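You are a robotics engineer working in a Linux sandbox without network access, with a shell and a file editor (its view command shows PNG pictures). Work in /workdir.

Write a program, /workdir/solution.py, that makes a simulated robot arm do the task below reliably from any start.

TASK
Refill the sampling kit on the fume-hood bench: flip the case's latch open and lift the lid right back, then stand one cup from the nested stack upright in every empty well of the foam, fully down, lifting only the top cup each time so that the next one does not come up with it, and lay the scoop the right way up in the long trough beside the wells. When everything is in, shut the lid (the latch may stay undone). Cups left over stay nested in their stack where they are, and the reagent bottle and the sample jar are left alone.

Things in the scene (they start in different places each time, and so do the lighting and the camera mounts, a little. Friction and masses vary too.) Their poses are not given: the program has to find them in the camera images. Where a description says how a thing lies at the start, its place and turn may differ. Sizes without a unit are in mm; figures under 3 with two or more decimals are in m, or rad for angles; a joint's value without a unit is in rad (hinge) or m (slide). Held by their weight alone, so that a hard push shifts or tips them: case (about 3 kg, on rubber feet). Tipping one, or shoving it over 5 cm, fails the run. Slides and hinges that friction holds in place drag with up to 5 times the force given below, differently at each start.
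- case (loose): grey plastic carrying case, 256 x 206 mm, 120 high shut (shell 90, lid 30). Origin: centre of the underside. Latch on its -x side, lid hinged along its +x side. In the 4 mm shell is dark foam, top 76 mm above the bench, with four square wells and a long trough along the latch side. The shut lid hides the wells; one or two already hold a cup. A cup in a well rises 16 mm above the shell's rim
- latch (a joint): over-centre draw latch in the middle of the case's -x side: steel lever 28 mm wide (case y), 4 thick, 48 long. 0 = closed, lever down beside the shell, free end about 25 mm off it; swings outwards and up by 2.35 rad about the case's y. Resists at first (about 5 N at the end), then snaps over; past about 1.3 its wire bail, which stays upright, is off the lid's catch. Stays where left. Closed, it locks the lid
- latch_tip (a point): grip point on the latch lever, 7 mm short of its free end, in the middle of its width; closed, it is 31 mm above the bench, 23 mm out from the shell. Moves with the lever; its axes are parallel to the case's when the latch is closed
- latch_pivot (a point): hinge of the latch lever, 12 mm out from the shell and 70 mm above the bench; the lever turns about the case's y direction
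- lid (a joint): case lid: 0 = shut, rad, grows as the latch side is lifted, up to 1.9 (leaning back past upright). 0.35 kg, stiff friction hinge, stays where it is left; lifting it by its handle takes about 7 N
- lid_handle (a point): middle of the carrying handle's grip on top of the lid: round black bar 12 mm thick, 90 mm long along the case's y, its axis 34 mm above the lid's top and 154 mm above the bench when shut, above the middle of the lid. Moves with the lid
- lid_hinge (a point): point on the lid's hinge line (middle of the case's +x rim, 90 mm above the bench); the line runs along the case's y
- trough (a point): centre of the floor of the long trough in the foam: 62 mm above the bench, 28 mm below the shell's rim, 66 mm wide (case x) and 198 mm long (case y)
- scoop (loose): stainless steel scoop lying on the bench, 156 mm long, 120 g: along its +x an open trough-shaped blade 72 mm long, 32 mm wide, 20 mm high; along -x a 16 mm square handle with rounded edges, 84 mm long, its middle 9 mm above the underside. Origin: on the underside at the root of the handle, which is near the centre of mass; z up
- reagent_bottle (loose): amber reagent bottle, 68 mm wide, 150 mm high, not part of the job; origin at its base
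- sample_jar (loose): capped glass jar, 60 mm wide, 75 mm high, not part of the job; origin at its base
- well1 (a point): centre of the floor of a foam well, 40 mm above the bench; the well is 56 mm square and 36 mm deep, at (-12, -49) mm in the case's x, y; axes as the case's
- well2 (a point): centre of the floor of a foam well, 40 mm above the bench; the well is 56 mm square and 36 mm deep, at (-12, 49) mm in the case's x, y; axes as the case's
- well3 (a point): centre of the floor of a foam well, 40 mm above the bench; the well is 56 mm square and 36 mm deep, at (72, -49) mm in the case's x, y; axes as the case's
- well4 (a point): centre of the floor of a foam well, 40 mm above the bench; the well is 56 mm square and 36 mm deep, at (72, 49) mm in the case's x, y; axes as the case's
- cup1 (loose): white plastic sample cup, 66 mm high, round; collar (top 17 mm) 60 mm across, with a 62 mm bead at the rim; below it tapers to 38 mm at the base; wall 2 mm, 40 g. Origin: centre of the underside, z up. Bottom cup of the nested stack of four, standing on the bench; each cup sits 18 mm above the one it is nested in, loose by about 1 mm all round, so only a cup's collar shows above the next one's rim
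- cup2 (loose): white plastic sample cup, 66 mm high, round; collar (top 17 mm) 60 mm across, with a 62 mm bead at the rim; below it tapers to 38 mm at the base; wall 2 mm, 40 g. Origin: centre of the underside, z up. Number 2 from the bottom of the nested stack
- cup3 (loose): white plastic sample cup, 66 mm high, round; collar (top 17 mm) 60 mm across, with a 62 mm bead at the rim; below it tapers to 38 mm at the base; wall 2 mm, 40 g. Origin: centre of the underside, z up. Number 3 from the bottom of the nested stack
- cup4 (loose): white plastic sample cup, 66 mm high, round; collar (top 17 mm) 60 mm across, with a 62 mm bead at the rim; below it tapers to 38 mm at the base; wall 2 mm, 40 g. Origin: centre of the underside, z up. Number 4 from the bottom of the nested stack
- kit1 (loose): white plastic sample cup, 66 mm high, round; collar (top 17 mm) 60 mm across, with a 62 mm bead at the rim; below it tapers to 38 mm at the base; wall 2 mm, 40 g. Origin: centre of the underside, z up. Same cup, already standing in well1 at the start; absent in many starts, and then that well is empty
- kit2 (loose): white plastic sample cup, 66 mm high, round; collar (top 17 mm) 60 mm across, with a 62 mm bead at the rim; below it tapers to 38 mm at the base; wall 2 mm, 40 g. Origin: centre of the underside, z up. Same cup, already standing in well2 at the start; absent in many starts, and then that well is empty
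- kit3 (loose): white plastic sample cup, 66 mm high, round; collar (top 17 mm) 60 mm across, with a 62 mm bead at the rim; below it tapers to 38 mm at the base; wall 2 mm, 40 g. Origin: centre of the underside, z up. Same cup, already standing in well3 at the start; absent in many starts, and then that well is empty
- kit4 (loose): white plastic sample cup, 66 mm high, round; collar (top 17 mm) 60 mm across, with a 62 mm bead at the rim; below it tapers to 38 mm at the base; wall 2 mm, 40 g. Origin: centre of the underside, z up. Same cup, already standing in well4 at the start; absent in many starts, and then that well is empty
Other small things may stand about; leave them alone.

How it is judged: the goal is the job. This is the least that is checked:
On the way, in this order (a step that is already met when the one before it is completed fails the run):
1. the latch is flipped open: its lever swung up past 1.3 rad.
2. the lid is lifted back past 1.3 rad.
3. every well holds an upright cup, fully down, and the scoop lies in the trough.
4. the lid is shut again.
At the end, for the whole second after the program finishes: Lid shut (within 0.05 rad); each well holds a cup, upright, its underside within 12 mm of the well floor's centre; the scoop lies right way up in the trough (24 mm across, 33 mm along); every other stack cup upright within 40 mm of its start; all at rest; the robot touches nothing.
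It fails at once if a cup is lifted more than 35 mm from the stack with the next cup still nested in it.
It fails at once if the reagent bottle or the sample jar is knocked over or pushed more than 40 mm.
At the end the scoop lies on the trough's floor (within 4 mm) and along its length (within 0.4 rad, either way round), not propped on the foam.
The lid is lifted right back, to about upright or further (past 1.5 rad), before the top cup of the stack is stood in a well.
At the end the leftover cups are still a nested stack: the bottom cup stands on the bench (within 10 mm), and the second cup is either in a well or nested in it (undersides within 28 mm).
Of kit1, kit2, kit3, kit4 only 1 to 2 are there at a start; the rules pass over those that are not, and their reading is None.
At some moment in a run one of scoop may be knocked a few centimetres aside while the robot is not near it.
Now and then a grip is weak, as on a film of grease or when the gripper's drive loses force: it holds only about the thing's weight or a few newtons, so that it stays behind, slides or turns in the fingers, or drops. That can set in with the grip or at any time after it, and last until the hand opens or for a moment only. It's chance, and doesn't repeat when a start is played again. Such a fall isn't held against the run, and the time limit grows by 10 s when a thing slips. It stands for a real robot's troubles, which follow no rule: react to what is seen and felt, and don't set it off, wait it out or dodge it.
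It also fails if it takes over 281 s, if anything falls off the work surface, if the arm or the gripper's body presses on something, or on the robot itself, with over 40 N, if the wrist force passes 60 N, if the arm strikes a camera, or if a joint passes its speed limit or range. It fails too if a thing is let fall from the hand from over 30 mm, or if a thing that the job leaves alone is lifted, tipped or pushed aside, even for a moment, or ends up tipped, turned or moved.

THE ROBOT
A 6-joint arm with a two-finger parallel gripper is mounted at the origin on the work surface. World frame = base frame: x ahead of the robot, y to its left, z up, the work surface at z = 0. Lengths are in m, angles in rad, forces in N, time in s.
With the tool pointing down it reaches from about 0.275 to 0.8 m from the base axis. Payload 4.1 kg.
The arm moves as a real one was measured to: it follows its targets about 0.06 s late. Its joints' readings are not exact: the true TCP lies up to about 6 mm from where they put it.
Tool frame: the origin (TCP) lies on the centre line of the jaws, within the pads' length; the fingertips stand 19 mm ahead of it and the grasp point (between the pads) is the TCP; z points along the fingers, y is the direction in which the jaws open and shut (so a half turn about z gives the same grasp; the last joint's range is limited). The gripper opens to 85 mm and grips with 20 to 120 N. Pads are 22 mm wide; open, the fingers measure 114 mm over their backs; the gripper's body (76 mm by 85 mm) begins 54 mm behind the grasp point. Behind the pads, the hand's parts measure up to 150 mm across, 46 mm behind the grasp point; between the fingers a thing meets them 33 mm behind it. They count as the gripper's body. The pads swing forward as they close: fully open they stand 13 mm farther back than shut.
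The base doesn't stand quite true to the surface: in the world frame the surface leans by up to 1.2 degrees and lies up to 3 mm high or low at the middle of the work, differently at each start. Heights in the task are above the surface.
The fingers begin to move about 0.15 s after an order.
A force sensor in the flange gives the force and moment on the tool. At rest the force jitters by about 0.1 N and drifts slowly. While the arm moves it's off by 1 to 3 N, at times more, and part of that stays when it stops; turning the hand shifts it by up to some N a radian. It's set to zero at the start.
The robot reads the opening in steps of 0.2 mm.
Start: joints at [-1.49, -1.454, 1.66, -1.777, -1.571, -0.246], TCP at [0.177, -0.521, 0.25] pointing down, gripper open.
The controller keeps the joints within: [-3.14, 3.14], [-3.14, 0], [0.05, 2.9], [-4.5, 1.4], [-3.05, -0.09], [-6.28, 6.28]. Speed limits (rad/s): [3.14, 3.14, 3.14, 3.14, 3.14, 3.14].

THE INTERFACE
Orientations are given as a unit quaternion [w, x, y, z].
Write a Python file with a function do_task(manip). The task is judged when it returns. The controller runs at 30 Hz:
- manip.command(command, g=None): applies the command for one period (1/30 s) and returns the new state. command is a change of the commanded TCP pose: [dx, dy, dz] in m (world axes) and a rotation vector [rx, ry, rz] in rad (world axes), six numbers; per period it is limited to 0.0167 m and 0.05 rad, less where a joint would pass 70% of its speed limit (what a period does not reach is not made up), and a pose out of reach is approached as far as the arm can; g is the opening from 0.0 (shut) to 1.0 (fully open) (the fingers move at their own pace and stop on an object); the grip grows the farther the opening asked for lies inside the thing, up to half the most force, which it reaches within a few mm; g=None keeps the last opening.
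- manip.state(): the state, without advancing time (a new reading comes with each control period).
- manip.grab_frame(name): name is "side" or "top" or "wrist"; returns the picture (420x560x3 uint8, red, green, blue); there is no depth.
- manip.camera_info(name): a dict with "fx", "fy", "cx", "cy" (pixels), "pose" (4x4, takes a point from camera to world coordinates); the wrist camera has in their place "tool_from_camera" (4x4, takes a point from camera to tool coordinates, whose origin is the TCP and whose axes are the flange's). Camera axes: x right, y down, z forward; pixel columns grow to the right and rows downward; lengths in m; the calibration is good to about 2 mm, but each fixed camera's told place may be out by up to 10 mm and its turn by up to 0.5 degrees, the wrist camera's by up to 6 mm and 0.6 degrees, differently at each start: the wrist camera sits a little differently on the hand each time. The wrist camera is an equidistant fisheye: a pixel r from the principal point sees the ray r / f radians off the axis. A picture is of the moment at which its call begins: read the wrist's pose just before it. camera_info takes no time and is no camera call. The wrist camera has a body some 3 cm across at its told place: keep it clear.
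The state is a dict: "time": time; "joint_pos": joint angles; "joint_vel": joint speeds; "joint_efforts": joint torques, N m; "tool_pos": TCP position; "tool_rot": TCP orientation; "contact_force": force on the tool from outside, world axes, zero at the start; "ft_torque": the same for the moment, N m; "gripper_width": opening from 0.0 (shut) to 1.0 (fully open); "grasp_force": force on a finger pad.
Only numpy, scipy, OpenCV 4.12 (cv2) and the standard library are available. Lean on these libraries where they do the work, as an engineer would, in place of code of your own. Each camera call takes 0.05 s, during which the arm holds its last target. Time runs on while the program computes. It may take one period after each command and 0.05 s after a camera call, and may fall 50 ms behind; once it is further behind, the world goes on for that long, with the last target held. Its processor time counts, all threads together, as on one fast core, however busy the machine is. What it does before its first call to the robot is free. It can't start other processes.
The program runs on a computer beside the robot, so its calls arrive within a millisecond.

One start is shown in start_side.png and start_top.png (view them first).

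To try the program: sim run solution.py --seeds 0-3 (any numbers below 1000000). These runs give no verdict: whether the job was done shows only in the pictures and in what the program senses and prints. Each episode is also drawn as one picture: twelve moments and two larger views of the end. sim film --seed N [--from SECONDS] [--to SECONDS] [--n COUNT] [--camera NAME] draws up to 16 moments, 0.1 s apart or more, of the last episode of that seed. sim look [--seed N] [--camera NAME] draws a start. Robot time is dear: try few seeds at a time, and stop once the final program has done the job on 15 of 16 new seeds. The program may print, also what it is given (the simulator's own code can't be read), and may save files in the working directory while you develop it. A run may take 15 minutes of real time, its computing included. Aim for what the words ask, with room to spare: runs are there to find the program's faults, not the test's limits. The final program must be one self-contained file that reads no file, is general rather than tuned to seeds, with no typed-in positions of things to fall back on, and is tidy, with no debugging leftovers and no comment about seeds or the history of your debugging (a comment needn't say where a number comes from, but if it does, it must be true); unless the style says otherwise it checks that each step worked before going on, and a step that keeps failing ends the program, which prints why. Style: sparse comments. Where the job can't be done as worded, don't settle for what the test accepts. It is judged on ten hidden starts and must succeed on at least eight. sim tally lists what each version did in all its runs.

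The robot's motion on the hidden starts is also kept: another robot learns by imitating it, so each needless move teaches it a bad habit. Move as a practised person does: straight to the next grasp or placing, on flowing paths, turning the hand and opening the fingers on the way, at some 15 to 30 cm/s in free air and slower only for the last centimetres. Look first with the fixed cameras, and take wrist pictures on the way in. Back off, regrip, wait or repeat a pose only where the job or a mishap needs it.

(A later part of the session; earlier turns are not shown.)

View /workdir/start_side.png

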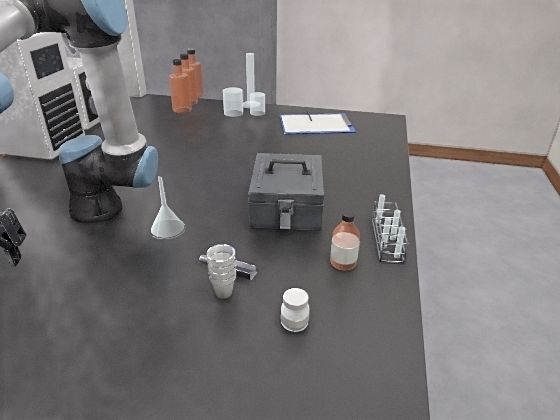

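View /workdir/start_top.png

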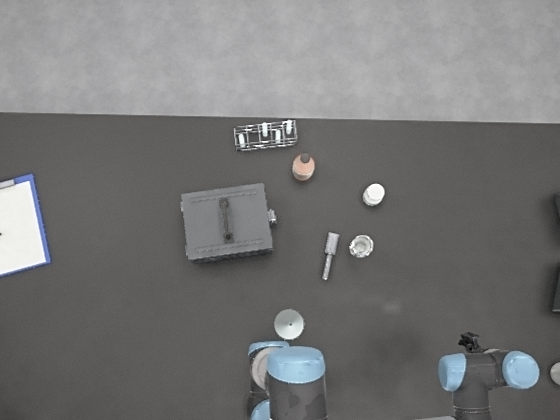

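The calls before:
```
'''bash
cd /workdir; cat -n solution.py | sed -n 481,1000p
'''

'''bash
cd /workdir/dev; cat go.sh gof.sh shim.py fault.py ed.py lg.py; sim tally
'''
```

```text
   481	    value = rgb.max(2)
   482	    bench = np.maximum(cv2.medianBlur(value, 121), cv2.morphologyEx(value, cv2.MORPH_OPEN, np.ones((45, 45))))
   483	    return np.log((value + np.float32(10)) / (bench + np.float32(10))), P
   484	
   485	
   486	def peaks(score, P, least):
   487	    reach = np.hypot(P[..., 0], P[..., 1])
   488	    found = (score == cv2.dilate(score, np.ones((15, 15)))) & (score > least) & (reach > 0.23) & (reach < 0.92)
   489	    return sorted(map(tuple, np.argwhere(found)), key=lambda cell: -score[cell])
   490	
   491	
   492	def find_blobs(lit, P):
   493	    mask = cv2.morphologyEx((lit > 0.33).astype(np.uint8), cv2.MORPH_CLOSE, np.ones((3, 3)))
   494	    cv2.drawContours(mask, cv2.findContours(mask, cv2.RETR_EXTERNAL, cv2.CHAIN_APPROX_SIMPLE)[0], -1, 1, -1)
   495	    depth = cv2.GaussianBlur(cv2.distanceTransform(mask, cv2.DIST_L2, 5), (0, 0), 1) * PLAN_STEP
   496	    white = cv2.blur((lit > 0.5).astype(np.float32), (13, 13))
   497	    return [Blob(P[cell], depth[cell], white[cell]) for cell in peaks(depth, P, 0.024)]
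   498	
   499	
   500	def find_cup_sized(lit, P):
   501	    """Bright spots as wide as a cup, the clearest first."""
   502	    r = np.hypot(*np.meshgrid(span(48, 3), span(48, 3)))
   503	    ring, around = (r > 12) & (r < 30), (r > 39) & (r < 48)
   504	    score = cv2.filter2D(np.clip(lit, 0, 0.6), -1, ring / ring.sum() - around / around.sum())
   505	    return [P[cell] for cell in peaks(score, P, 0.2)[:10]]
   506	
   507	
   508	def find_stack(top, side, spots):
   509	    """The base of the stack: the spot that is hollow from above and has four rims from the side."""
   510	    def rated(spot):
   511	        poses = frame(top.at_height(spot, 0.085) * (1, 1, 0)) @ grid(span(21, 3), span(21, 3))
   512	        above, beside = top.scores(stack_outline, poses, 0, 50), side.scores(stack_outline, poses, 0.9, 40)
   513	        near = np.linalg.norm(poses[:, :3, 3] - poses[above.argmax(), :3, 3], axis=1) < 0.013
   514	        rim, floor = (top.sample(top.project(apply(poses[above.argmax()], arc(r, z, 0, 3, 16)[:, :3]))).mean()
   515	                      for r, z in ((26, 115), (9, 90)))
   516	        rating = 2 * beside[near].max() - beside.mean() + above.max() + np.clip(rim - floor, -20, 25)
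   517	        return rating, poses[(above + beside).argmax(), :3, 3]
   518	    options = [rated(spot) for spot in spots]
   519	    print("stack", sorted(round(float(o[0])) for o in options)[::-1][:2], np.argmax([o[0] for o in options]))
   520	    if not options:
   521	        raise Failure("the stack of cups is not in sight")
   522	    return max(options, key=lambda o: o[0])[1]
   523	
   524	
   525	def find_bottle(top, side):
   526	    """The base of the amber bottle, from the outline of its colour."""
   527	    views = [copy(top), copy(side)]
   528	    for view in views:
   529	        red, _, blue = cv2.split(cv2.GaussianBlur(view.rgb, (0, 0), 0.7).astype(np.float32))
   530	        view.grey = 100 * np.clip((red - blue) / (red + blue + 20), 0, 0.2)
   531	    amber, P = views[0].plan(vec(500, 0, 80), 0.4, 4 * MM)
   532	    amber = cv2.blur(amber, (15, 15)) * (np.hypot(P[..., 0], P[..., 1]) < 0.9)
   533	    guess = frame(P[np.unravel_index(amber.argmax(), amber.shape)] * (1, 1, 0))
   534	    return search(views, bottle_outline, guess @ grid(span(24, 2), span(24, 2)), reverse=0)[:3, 3]
   535	
   536	
   537	def find_cup(view, centres, level):
   538	    """A loose cup, upright or fallen, whose middle is near one of some points. Returns pose and share."""
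   539	    near = grid(span(21, 3), span(21, 3))
   540	    poses = np.vstack([placed(level, c) @ shift(0, 0, 30) @ near for c in centres])
   541	    results = [fit([view], cup_rim, search([view], cup_rim, poses), (5, 5, 8, 60, 60, 1), (4, 3, 2, 2))]
   542	    near, options = grid(span(16, 4), span(16, 4)), []
   543	    for tilt, heading in product((0.7, 1.35), np.arange(24) * np.pi / 12):
   544	        poses = np.vstack([placed(level, c) @ near @ rz(heading) @ ry(tilt) @ shift(0, 0, 30) for c in centres])
   545	        scores = view.scores(cup_silhouette, poses, 0.3, 50)
   546	        options.append((scores.max(), poses[scores.argmax()]))
   547	    for _, T in sorted(options, key=lambda o: -o[0])[:4]:
   548	        results.append(fit([view], cup_silhouette, T, (8, 8, 8, 200, 200, 1), (6, 4, 3, 2, 2)))
   549	    print("loose", [(round(r[1], 2), round(tilt_of(r[0]), 2)) for r in results])
   550	    return results[0] if results[0][1] > 0.75 else max(results, key=lambda r: r[1])
   551	
   552	
   553	# ---------------------------------------------------------------- motion
   554	
   555	class Arm:
   556	    """Streams poses through a short smoothing window, so that successive moves blend."""
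   557	
   558	    def __init__(self, manip):
   559	        self.manip = manip
   560	        self.state = manip.state()
   561	        self.sent = self.pose
   562	        self.opening, self.held = 85, 0
   563	        self.weights = np.hanning(13)[1:-1] / 6
   564	        self.give = np.zeros(3)
   565	        self.stray = None
   566	        self.start = self.sent[:3, :3]
   567	        self.bias = np.zeros(3)
   568	        self.normal, self.moment = np.eye(3) * 0.5, np.zeros(3)
   569	        self.zero = np.zeros(3)
   570	        self.recent = [np.zeros(3)]
   571	        self.halt()
   572	
   573	    @property
   574	    def pose(self):
   575	        turn = Rotation.from_quat(self.state["tool_rot"], scalar_first=True)
   576	        return frame(self.state["tool_pos"], turn.as_rotvec())
   577	
   578	    @property
   579	    def width(self):
   580	        return self.state["gripper_width"] * 85
   581	
   582	    @property
   583	    def force(self):
   584	        return self.recent[-1] - self.zero
   585	
   586	    def tare(self):
   587	        self.zero = np.mean(self.recent, 0)
   588	
   589	    def halt(self):
   590	        self.goal = self.sent
   591	        self.queue = [self.sent] * len(self.weights)
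   592	        self.give = np.zeros(3)
   593	
   594	    def step(self, goal=None):
   595	        self.goal = self.goal if goal is None else goal
   596	        self.queue = self.queue[1:] + [self.goal]
   597	        T = np.tensordot(self.weights, self.queue, 1)
   598	        u, _, v = np.linalg.svd(T[:3, :3])
   599	        T[:3, :3] = u @ v
   600	        if self.stray:
   601	            self.give += self.stray(self.force) * 0.4 * MM * DT
   602	        else:
   603	            self.give -= np.clip(0.05 * self.give, -0.3 * MM, 0.3 * MM)
   604	        T[:3, 3] += self.give
   605	        change = np.r_[T[:3, 3] - self.sent[:3, 3], turn_of(T @ inv(self.sent))]
   606	        self.state = self.manip.command(change, np.clip(self.opening / 85, 0, 1))
   607	        self.sent = T
   608	        self.read_force()
   609	
   610	    def read_force(self):
   611	        # The sensor's offset turns with the hand; it is learnt while the hand is empty.
   612	        turned = self.pose[:3, :3] - self.start
   613	        if self.state["grasp_force"] < 1 and not self.stray:
   614	            self.normal += turned.T @ turned
   615	            self.moment += turned.T @ self.state["contact_force"]
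   616	            self.bias = np.linalg.solve(self.normal, self.moment)
   617	        self.recent = self.recent[-4:] + [self.state["contact_force"] - turned @ self.bias]
   618	        if np.linalg.norm(self.recent[-1]) > 48:
   619	            raise Failure("the hand meets too much force")
   620	
   621	    def move(self, *poses, speed=FAST, until=None):
   622	        """Head through the poses without stopping at the last. True if `until` cut it short."""
   623	        for B in poses:
   624	            A = self.goal
   625	            seconds = max(np.linalg.norm(B[:3, 3] - A[:3, 3]) / speed, np.linalg.norm(turn_of(B @ inv(A))) / 1.35)
   626	            n = max(1, int(np.ceil(seconds / DT)))
   627	            for i in range(1, n + 1):
   628	                self.step(between(A, B, i / n))
   629	                if until and until():
   630	                    self.halt()
   631	                    return True
   632	        return False
   633	
   634	    def wait(self, seconds, until=None):
   635	        for _ in range(round(seconds / DT)):
   636	            self.step()
   637	            if until and until():
   638	                return True
   639	        return False
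   640	
   641	    def arrive(self, pose, speed, until=None):
   642	        if self.move(pose, speed=speed, until=until):
   643	            return True
   644	        if self.wait(0.3, until):
   645	            self.halt()
   646	            return True
   647	        return False
   648	
   649	    def touching(self, newtons):
   650	        """A test for the hand being pushed up, counted from now."""
   651	        self.tare()
   652	        return lambda: self.force[2] > newtons
   653	
   654	    def lower(self, pose):
   655	        """Come down on a pose, ever slower, and stop early on touching something."""
   656	        self.move(lifted(pose, 0.04), speed=0.2)
   657	        touched = self.touching(6)
   658	        return self.move(lifted(pose, 0.01), speed=0.1, until=touched) or self.arrive(pose, 0.045, touched)
   659	
   660	    def advance(self, pose):
   661	        """Come on to a pose along the fingers."""
   662	        self.move(pose @ shift(0, 0, -35), speed=0.2)
   663	        self.move(pose @ shift(0, 0, -12), speed=NEAR)
   664	        self.arrive(pose, 0.06)
   665	
   666	    def yield_about(self, pivot, axis):
   667	        """Give way to every force but the one that turns a joint."""
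   668	        def stray(force):
   669	            along = np.cross(axis, self.sent[:3, 3] - pivot)
   670	            force = force - along * (force @ along) / (along @ along)
   671	            return force - np.clip(force, -3, 3)
   672	        self.tare()
   673	        self.stray = stray
   674	
   675	    def grip(self, width, squeeze):
   676	        self.held, self.opening = width, width - squeeze
   677	        self.wait(1.0, lambda: self.state["grasp_force"] > 8)
   678	        self.wait(0.1)
   679	        return not self.lost()
   680	
   681	    def lost(self):
   682	        return abs(self.width + 1 - self.held) > 4 or self.state["grasp_force"] < 0.3
   683	
   684	    def weak(self):
   685	        return self.lost() or self.state["grasp_force"] < 8
   686	
   687	    def release(self, opening):
   688	        enough = min(max(self.width, self.held) + 4, opening - 1.5)
   689	        self.opening = opening
   690	        self.wait(1.0, lambda: self.width > enough)
   691	        self.stray = None
   692	
   693	
   694	# ---------------------------------------------------------------- the job
   695	
   696	class Job:
   697	    def __init__(self, manip):
   698	        self.manip = manip
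   699	        self.info = {name: manip.camera_info(name) for name in ("top", "side", "wrist")}
   700	        self.mounts = {name: self.info[name]["pose"] for name in ("top", "side")}
   701	        self.arm = Arm(manip)
   702	        self.home = self.arm.pose
   703	        self.lid = 0.0
   704	        self.cups = 4
   705	
   706	    def run(self):
   707	        self.calibrate_wrist()
   708	        self.survey()
   709	        self.open_latch()
   710	        self.raise_lid()
   711	        self.push_lid_back()
   712	        self.fill_wells()
   713	        self.stow_scoop()
   714	        self.shut_lid()
   715	
   716	    # Looking
   717	
   718	    def fixed(self, name):
   719	        return View(self.manip.grab_frame(name), self.info[name], self.mounts[name])
   720	
   721	    def wrist(self):
   722	        self.arm.state = self.manip.state()
   723	        tool = self.arm.pose
   724	        return View(self.manip.grab_frame("wrist"), self.info["wrist"], tool @ self.camera, tool, self.arm.width)
   725	
   726	    def clear_view(self):
   727	        """After a mishap: take the arm out of the top camera's way and look."""
   728	        arm = self.arm
   729	        arm.move(self.at_cruise(arm.goal))
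   730	        arm.arrive(placed(arm.goal, self.home[:3, 3]), FAST)
   731	        return self.fixed("top")
   732	
   733	    def calibrate_wrist(self):
   734	        """Correct the wrist camera's told mount from where it sees the open fingers."""
   735	        told = self.info["wrist"]["tool_from_camera"]
   736	        view = View(self.manip.grab_frame("wrist"), self.info["wrist"], told)
   737	        origin = frame(told[:3, 3])
   738	        outline = moved(inv(origin), HAND)
   739	        T = search([view], outline[::3], origin @ grid(span(7, 1), span(7, 1), span(6, 2)), reverse=0)
   740	        T, share = fit([view], outline, T, (3, 3, 3, 6, 6, 6), (4, 3, 2, 2, 2), reverse=0)
   741	        if share < 0.6:
   742	            raise Failure("the wrist camera does not show the fingers")
   743	        self.camera = origin @ inv(T) @ told
   744	
   745	    def survey(self):
   746	        top, side = self.first = self.fixed("top"), self.fixed("side")
   747	        self.case = find_case(top)
   748	        self.align_cameras()
   749	        self.scoop = find_scoop(top, vec(520, 0, 0), 0.42)
   750	        if self.scoop is None:
   751	            raise Failure("the scoop is not in sight")
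   752	        bottle = find_bottle(top, side)
   753	        plan = lit_plan(top)
   754	        self.spots = find_cup_sized(*plan)
   755	        self.stack = find_stack(top, side, self.spots)
   756	        self.things = [Can(bottle, r * MM, h * MM) for r, h in ((34, 105), (26, 122), (16, 150))]
   757	        for blob in find_blobs(*plan):
   758	            p = top.at_height(blob.point, 0.08)
   759	            if not self.in_case(p) and all(np.linalg.norm((p - base)[:2]) > 0.04 for base in (bottle, self.stack)):
   760	                # The white things, jar and dish, are low; anything else is taken to be tall.
   761	                height = 0.078 if blob.white > 0.8 else 0.16
   762	                self.things.append(Can(top.at_height(blob.point, 0.04) * (1, 1, 0), blob.radius + 0.002, height))
   763	
   764	    def align_cameras(self):
   765	        """Shift the fixed cameras so that their first pictures agree with the case's pose."""
   766	        for name, view, shape in zip(("top", "side"), self.first, (LID_TOP, CASE_FRONT)):
   767	            across = frame(turn=turn_of(view.pose))
   768	            seen = search([view], shape, across @ grid(span(33, 3), span(33, 3)) @ inv(across) @ self.case)
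   769	            seen = fit([view], shape, seen, (10, 10, 4, 3, 3, 8))[0]
   770	            centre = vec(0, 0, 120)
   771	            view.pose = self.mounts[name] = frame(apply(self.case, centre) - apply(seen, centre)) @ view.pose
   772	
   773	    def see_case(self, view, shape, reach, sigma, reverse=0.4):
   774	        old = self.case
   775	        self.case, share = locate(view, shape, self.case, reach, sigma, reverse)
   776	        print("case", share, (inv(old) @ self.case)[:3, 3] / MM, turn_of(inv(old) @ self.case) / MM)
   777	        if share < 0.4:
   778	            raise Failure("the wrist camera does not find the case")
   779	
   780	    def joint_angle(self, views, shape, pivot, angles):
   781	        poses = np.array([self.case @ hinged(pivot, a) for a in angles])
   782	        a = angles[sum(v.scores(shape, poses, reverse=1) for v in views).argmax()]
   783	        print("angle", a, [angles[v.scores(shape, poses, reverse=1).argmax()] for v in views])
   784	        return a
   785	
   786	    def see_lid(self, *views):
   787	        self.lid = self.joint_angle(views, LID_FRAME, HINGE, np.arange(0, 1.905, 0.01))
   788	
   789	    # What is where
   790	
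   791	    def bench(self, p):
   792	        """The point of the bench's surface under p."""
   793	        return apply(self.case, apply(inv(self.case), p) * (1, 1, 0))
   794	
   795	    def at_cruise(self, T, less=0.0):
   796	        return raised(T, self.bench(T[:3, 3])[2] + CRUISE - less)
   797	
   798	    def in_case(self, p):
   799	        return np.all(abs(apply(inv(self.case), p)[:2]) < (0.135, 0.11))
   800	
   801	    def stack_height(self):
   802	        return (CUP_HEIGHT + CUP_PITCH * (self.cups - 1)) * MM
   803	
   804	    def stack_top(self):
   805	        return placed(self.case, self.stack) @ frame((0, 0, self.stack_height()))
   806	
   807	    def seated(self, well):
   808	        return self.case @ frame(well) @ shift(0, 0, CUP_HEIGHT)
   809	
   810	    def standing(self):
   811	        return self.things + [Can(self.stack, 0.032, self.stack_height())]
   812	
   813	    def solids(self, near):
   814	        """What the hand must keep clear of near a point, with the latch and the lid open."""
   815	        lid = Box(self.case @ hinged(HINGE, self.lid) @ shift(0, 0, 105), vec(128, 103, 15))
   816	        latch = Box(self.case @ shift(-158, 0, 92), vec(30, 21, 33))
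   817	        shell = [] if self.in_case(near) else [Box(self.case @ shift(0, 0, 45), vec(131, 106, 45))]
   818	        return self.standing() + [lid, latch] + shell
   819	
   820	    # Latch
   821	
   822	    def open_latch(self):
   823	        """Pinch the lever by its edges and swing it up; it turns between the pads."""
   824	        arm = self.arm
   825	
   826	        def pinch(angle, attitude):
   827	            tilt, lean, swivel = attitude
   828	            tip = self.case @ frame(apply(hinged(LATCH_PIVOT, angle), LATCH_TIP))
   829	            return tip @ rz(swivel) @ ry(-tilt) @ rx(lean) @ down(0) @ shift(0, 0, -9)
   830	
   831	        def gap(attitude):
   832	            poses = [pinch(a, attitude) for a in (0, 0.7, 1.4, LATCH_OPEN)]
   833	            return clearance(poses + [poses[0] @ shift(0, 0, -50), poses[-1] @ shift(0, 0, -30)], 42, self.standing())
   834	
   835	        sideways = (0, -0.15, 0.15, -0.3, 0.3)
   836	        attitude, room = best(product((0.6, 0.45), sideways, sideways),
   837	                              lambda a: 0.01 * (0.6 - a[0]) + 0.03 * (abs(a[1]) + abs(a[2])), gap, 0.013)
   838	        print("latch", attitude, room)
   839	        if room < 0:
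   840	            raise Failure("there is no room to open the latch without pushing something aside")
   841	        arm.opening = 42
   842	        arm.move(*[placed(pinch(0, attitude), apply(self.case, vec(x, 0, z))) for x, z in ((-215, 265), (-190, 200))])
   843	        coarse, view = self.case, self.wrist()
   844	        self.see_case(view, LID_TOP, (24, 24, 6), (10, 10, 8, 15, 15, 30))
   845	        arm.move(lifted(pinch(0, attitude) @ shift(0, 0, -40), 0.05), speed=0.2)
   846	        self.case = fit([view, self.wrist()], LID_TOP, self.case, (5, 5, 5, 10, 10, 10))[0]
   847	        self.align_cameras()
   848	        offset = (self.case - coarse)[:3, 3]
   849	        self.stack = self.bench(self.stack + offset)
   850	        self.scoop = placed(self.scoop, self.bench(self.scoop[:3, 3] + offset))
   851	        self.things = [can._replace(base=self.bench(can.base + offset)) for can in self.things]
   852	
   853	        angle = 0
   854	        for _ in range(TRIES):
   855	            arm.advance(pinch(angle, attitude))
   856	            arm.yield_about(apply(self.case, LATCH_PIVOT), self.case[:3, 1])
   857	            path = [pinch(a, attitude) for a in np.arange(LATCH_OPEN, angle, -0.15)[::-1]]
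   858	            carried = (arm.grip(LEVER_WIDTH, 1.6) and not arm.move(*path[:-1], speed=0.07, until=arm.lost)
   859	                       and not arm.arrive(path[-1], 0.07, arm.lost))
   860	            arm.release(42)
   861	            arm.move(arm.goal @ shift(0, 0, -35), speed=NEAR)
   862	            view = self.wrist()
   863	            self.see_case(view, LID_TOP, (8, 8, 0), (4, 4, 0.5, 1, 1, 15))
   864	            angle = self.joint_angle([view], LEVER, LATCH_PIVOT, np.arange(0, 2.36, 0.04))
   865	            if angle > (1.35 if carried else 1.7):
   866	                return
   867	        raise Failure("the latch does not open")
   868	
   869	    # Lid
   870	
   871	    def lid_point(self, angle, point):
   872	        return self.case @ frame(apply(hinged(HINGE, angle), point))
   873	
   874	    def raise_lid(self):
   875	        """Lift the lid by its handle, as far as the forearm stays well clear of it."""
   876	        arm = self.arm
   877	
   878	        def holding(angle, lean):
   879	            # The round bar rolls between the pads, so the hand turns less than the lid.
   880	            return self.lid_point(angle, HANDLE) @ ry(0.4 * angle) @ rx(-lean) @ down(-np.pi / 2) @ shift(0, 0, -5)
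   881	
   882	        lean = least_lean(lambda lean: [holding(LID_RAISED, lean) @ shift(0, 0, -90)])
   883	        arm.move(raised(arm.goal, self.case[2, 3] + 0.175))
   884	        arm.opening = 32
   885	        arm.move(placed(between(arm.goal, holding(0, lean), 0.85), apply(self.case, vec(-25, 15, 235))))
   886	        self.see_case(self.wrist(), LID_TOP, (8, 8, 0), (4, 4, 4, 5, 5, 15))
   887	        for _ in range(TRIES):
   888	            arm.advance(holding(self.lid, lean))
   889	            arm.yield_about(apply(self.case, HINGE), self.case[:3, 1])
   890	            path = [holding(a, lean) for a in np.arange(LID_RAISED, self.lid, -0.05)[::-1]]
   891	            if arm.grip(BAR_WIDTH, 2.2) and not arm.move(*path[:-1], speed=0.14, until=arm.weak):
   892	                arm.arrive(path[-1], NEAR)
   893	            arm.release(32)
   894	            self.see_lid(self.fixed("side"))
   895	            arm.move(arm.goal @ shift(0, 0, -30), speed=0.2)
   896	            if self.lid > LID_RAISED - 0.2:
   897	                return
   898	        raise Failure("the lid does not come up with its handle")
   899	
   900	    def push_lid_back(self):
   901	        """Reach over the raised lid and push its front edge with the side of the fingers."""
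   902	        arm = self.arm
   903	
   904	        def pushing(angle, lean):
   905	            return self.lid_point(angle, vec(-128, 30, 90)) @ ry(-0.25) @ rx(-lean) @ down(np.pi) @ shift(11, 0, 0)
   906	
   907	        lean = least_lean(lambda lean: [pushing(LID_OPEN, lean)])
   908	        start = pushing(self.lid, lean) @ shift(20, 0, 0)
   909	        top = self.lid_point(self.lid, vec(-128, 25, 120))
   910	        arm.move(*[placed(between(arm.goal, start, s), apply(top, vec(x, 0, z)))
   911	                   for s, x, z in ((0.3, 70, 25), (0.6, 10, 55), (0.9, -60, 45))])
   912	        for _ in range(TRIES):
   913	            arm.move(pushing(self.lid, lean) @ shift(20, 0, 0), speed=0.2)
   914	            path = [pushing(a, lean) for a in np.arange(LID_OPEN, self.lid, -0.05)[::-1]]
   915	            arm.move(*path[:2], speed=0.1)
   916	            arm.move(*path[2:], speed=0.17)
   917	            arm.wait(0.2)
   918	            self.see_lid(self.wrist())
   919	            if self.lid > 1.6:
   920	                return
   921	        raise Failure("the lid does not stay back")
   922	
   923	    def shut_lid(self):
   924	        """Reach over the lid and press it down with the fingertips, near its front edge."""
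   925	        arm = self.arm
   926	
   927	        def pressing(angle, lean):
   928	            return self.lid_point(angle, vec(-103, 45, 120)) @ rx(-lean) @ down(-np.pi / 2) @ shift(0, 0, -19)
   929	
   930	        def approach(lean):
   931	            start = pressing(max(self.lid, LID_OPEN), lean)
   932	            start = placed(start, start[:3, 3] + 0.048 * self.case[:3, 0])
   933	            edge = self.lid_point(self.lid, vec(-128, 45, 90))
   934	            return [placed(start, apply(edge, vec(-30, 0, 45))), raised(start, edge[2, 3] + 0.052), start]
   935	
   936	        lean = least_lean(approach)
   937	        arm.opening = 4
   938	        arm.move(*approach(lean))
   939	        for _ in range(TRIES):
   940	            path = [pressing(a, lean) for a in np.arange(0.1, self.lid + 0.06, 0.05)[::-1]]
   941	            arm.move(*path[:3], speed=NEAR)
   942	            arm.move(*path[3:], speed=0.22)
   943	            arm.move(pressing(0.03, lean), speed=0.07)
   944	            arm.arrive(pressing(0, lean), 0.025, arm.touching(8))
   945	            arm.arrive(lifted(arm.goal, 0.07), 0.2)
   946	            view = self.wrist()
   947	            lid, share = locate(view, LID_TOP, self.case, (12, 12, 0), (6, 6, 6, 3, 50, 15))
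   948	            print("shut", share, turn_of(inv(self.case) @ lid), (inv(self.case) @ lid)[:3, 3] / MM)
   949	            if share > 0.5 and turn_of(inv(self.case) @ lid)[1] < 0.025:
   950	                return
   951	            self.see_lid(view, self.fixed("side"))
   952	        raise Failure("the lid does not shut")
   953	
   954	    # Carrying
   955	
   956	    def lift(self, width, rise):
   957	        """Grip, and lift straight up. False if the grip is weak and the thing stays behind."""
   958	        arm = self.arm
   959	        grasp = arm.goal
   960	        if arm.grip(width, 2.5):
   961	            arm.opening = width - 7
   962	            if not arm.move(placed(grasp, grasp[:3, 3] + 0.025 * self.case[:3, 2]), speed=0.08, until=arm.weak):
   963	                arm.move(placed(grasp, grasp[:3, 3] + rise * self.case[:3, 2]), speed=0.16)
   964	                return True
   965	        arm.release(width + 18)
   966	        print("STAYED")
   967	        return False
   968	
   969	    def carry(self, seat, hang, radius, less=0.0):
   970	        """Take the held thing to above its seat. If the grip goes weak over free bench, set it down there.
   971	        hang: how far it reaches below the TCP. False if it is no longer in the hand."""
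   972	        arm = self.arm
   973	        path = [self.at_cruise(arm.goal, less), self.at_cruise(seat, less), lifted(seat, 0.08)]
   974	        while path and not arm.move(path[0], until=arm.weak):
   975	            path.pop(0)
   976	        if not path:
   977	            return True
   978	        print("WEAK IN FLIGHT")
   979	        spot = self.bench(arm.goal[:3, 3])
   980	        low = raised(arm.goal, spot[2] + hang + 0.002)
   981	        solids = self.solids(spot) + ([Box(self.scoop, vec(85, 17, 20))] if self.scoop is not None else [])
   982	        if (not self.in_case(spot) and min(s.distance(spot) for s in solids) > radius
   983	                and clearance([low], arm.held + 18, solids) > 0.005):
   984	            if not arm.move(lifted(low, 0.03), until=arm.lost):
   985	                arm.arrive(low, 0.08, arm.touching(6))
   986	        elif not arm.lost() and not arm.move(*path, until=arm.lost):
   987	            return True
   988	        arm.release(arm.held + 18)
   989	        return False
   990	
   991	    # Cups
   992	
   993	    def empty_wells(self, view):
   994	        """A cup shows as a white ring where there is otherwise only dark foam."""
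   995	        def brightness(points):
   996	            return view.sample(view.project(apply(self.case, points)))
   997	        foam = np.percentile(brightness(grid((-49, 30), span(85, 10), (76,))[:, :3, 3]), 60)
   998	        rings = [np.median(brightness(well + arc(25, 62, 0, 3, 24)[:, :3])) for well in WELLS]
   999	        print("wells", np.array(rings) / foam)
  1000	        return [i for i, ring in enumerate(rings) if ring < 1.25 * foam]
```

```text
cd /workdir; cat solution.py dev/shim.py $2 > dev/try.py; sim run dev/try.py --seeds $1
cd /workdir; (cat dev/fault.py; echo "FAULTS=$2") > dev/f_.py; dev/go.sh $1 dev/f_.py | grep -v 'cup yaw\|^    WEAK'

import pickle as _pk, traceback as _tb
np.set_printoptions(precision=3,suppress=True,linewidth=200)
_do=do_task;_LOG={'s':[],'f':[],'fit':[]};_pr=print;_M=[None]
def print(*a): _pr(f"[{_M[0].state()['time']:.1f}]",*[round(float(x),3) if isinstance(x,float) else x for x in a])
class _W:
    def __init__(s,m):s.m=m
    def state(s):return s.m.state()
    def camera_info(s,n):r=s.m.camera_info(n);_LOG[n]=r;return r
    def command(s,c,g=None):
        r=s.m.command(c,g);a=_LOG.get('job');_LOG['s'].append((r,np.array(c),g,a.arm.force.copy() if a else 0,a.arm.give.copy(),a.arm.sent[:3,3].copy()));return r
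    def grab_frame(s,n):
        st=s.m.state();r=s.m.grab_frame(n);_LOG['f'].append((n,st,r));return r
_fit=fit
def fit(views,shape,T,*a,**k):
    r=_fit(views,shape,T,*a,**k);v=views[-1]
    i=[j for j,f in enumerate(_LOG['f']) if f[2] is v.rgb][0]
    _LOG['fit'].append((i,v.edges(v.outline(shape,r[0]),r[0])[0],r[1],r[0],v.pose.copy()));return r
_run=Job.run
def _r(s):_LOG['job']=s;_run(s)
Job.run=_r
def do_task(m):
    _M[0]=m
    try:_do(_W(m))
    except Exception:_pr(_tb.format_exc())
    j=_LOG.pop('job');_LOG['vars']={k:v for k,v in j.__dict__.items() if isinstance(v,(np.ndarray,float,dict))}
    run=[]
    for e in _LOG['s']+[None]:
        if e is not None and e[2]*85<e[0]['gripper_width']*85+.3 and (run or e[0]['grasp_force']>15) and (not run or e[2]==run[0][2]):run.append(e)
        elif run:
            N=np.array([r[0]['grasp_force'] for r in run]);k=np.argmax(N<.45*np.maximum.accumulate(N))
            if k:_pr('WEAK at',round(run[k][0]['time'],2),'after',round(run[k][0]['time']-run[0][0]['time'],2),[(round(r[0]['grasp_force'],1),round(r[0]['gripper_width']*85,1)) for r in run[k-1:k+45:2]])
            run=[]
    import os
    k=len([f for f in os.listdir('/workdir/data') if f.startswith('r')])
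    _pk.dump(_LOG,open(f'/workdir/data/r{k:03d}.pkl','wb'));_pr('log',k)

# (width, nth grip of that width, seconds after grip, kind)
_cmd=_W.command;_F={'t':None,'w':None,'n':{},'on':None}
def _fc(s,c,g=None):
    a=_LOG['job'].arm;st=s.m.state();t=st['time'];closing=a.opening<a.held
    if closing and _F['t'] is None and st['grasp_force']>8:_F['t']=t;_F['n'][a.held]=_F['n'].get(a.held,0)+1
    if not closing:_F['t']=None;_F['on']=None
    if _F['t'] is not None:
        for w,n,dt,kind in FAULTS:
            if w==a.held and n==_F['n'].get(w) and t-_F['t']>dt and not _F['on']:_F['on']=kind;print('FAULT',w,kind)
    if _F['on']=='drop':g=(a.held+1.5)/85
    r=_cmd(s,c,g)
    if _F['on']=='weak':r=dict(r);r['grasp_force']=min(r['grasp_force'],2.)
    return r
_W.command=_fc
s=open('/workdir/solution.py').read()
def rep(a,b):
    global s
    assert a in s,a
    s=s.replace(a,b)
def cut(a,b,new):
    global s
    i=s.index(a);j=s.index(b,i);s=s[:i]+new+s[j:]
def done():open('/workdir/solution.py','w').write(s)
import sys
from common import *
L=pickle.load(open(f'/workdir/data/r{int(sys.argv[1]):03d}.pkl','rb'))
C=L['vars']['case'];Ci=np.linalg.inv(C);np.set_printoptions(precision=1,floatmode='fixed')
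if sys.argv[2]=='s':
    a,b=map(float,sys.argv[3:5]);n=int(sys.argv[5]) if len(sys.argv)>5 else 2
    for s,c,g,f,give,sent in L['s'][::n]:
        if a<=s['time']<=b:print(f"{s['time']:.2f}",(Ci[:3,:3]@s['tool_pos']+Ci[:3,3])*1e3,'F',Ci[:3,:3]@f,'give',Ci[:3,:3]@give*1e3,'err',Ci[:3,:3]@(sent-s['tool_pos'])*1e3,f"g{g*85:.1f} w{s['gripper_width']*85:.1f} N{s['grasp_force']:.1f}")
else:
    ims=[];a,b=(map(float,sys.argv[3:5]) if len(sys.argv)>3 else (0,999))
    for i,(n,s,im) in enumerate(L['f']):
        if not a<=s['time']<=b:continue
        o=im.copy();last=[f for f in L['fit'] if f[0]==i]
        for f in last:
            for u in f[1]:cv2.circle(o,(u+.5).astype(int),1,(255,0,0),-1)
        cv2.putText(o,f"{i} {s['time']:.1f} "+' '.join(f'{f[2]:.2f}' for f in last),(5,15),0,.55,(255,255,0),2);ims.append(o)
    save('v.png',ims,4 if len(ims)>9 else 3)
version 1, dev/grab.py: 1 runs, on seeds 0; peak wrist force 0 N, highest fall 0 mm, largest shift of a thing to be left alone 0 mm
version 2, dev/grab.py: 23 runs, on seeds 1-23; peak wrist force 0 N, highest fall 0 mm, largest shift of a thing to be left alone 0 mm
version 3, dev/ex1.py: 1 runs, on seeds 0; peak wrist force 7 N, highest fall 0 mm, largest shift of a thing to be left alone 0 mm
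version 4, dev/try.py: 1 runs, on seeds 0; peak wrist force 61 N, highest fall 0 mm, largest shift of a thing to be left alone 0 mm
version 5, dev/try.py: 1 runs, on seeds 0; peak wrist force 23 N, highest fall 6 mm, largest shift of a thing to be left alone 0 mm
version 6, dev/try.py: 1 runs, on seeds 0; peak wrist force 26 N, highest fall 0 mm, largest shift of a thing to be left alone 0 mm
version 7, dev/try.py: 4 runs, on seeds 1-4; peak wrist force 60 N, highest fall 0 mm, largest shift of a thing to be left alone 0 mm
version 8, dev/grab.py: 60 runs, on seeds 100-159; peak wrist force 0 N, highest fall 0 mm, largest shift of a thing to be left alone 0 mm
version 9, dev/try.py: 2 runs, on seeds 2,158; peak wrist force 19 N, highest fall 4 mm, largest shift of a thing to be left alone 0 mm
version 10, dev/try.py: 1 runs, on seeds 5; peak wrist force 14 N, highest fall 0 mm, largest shift of a thing to be left alone 0 mm
The program as it stands hasn't run.
```

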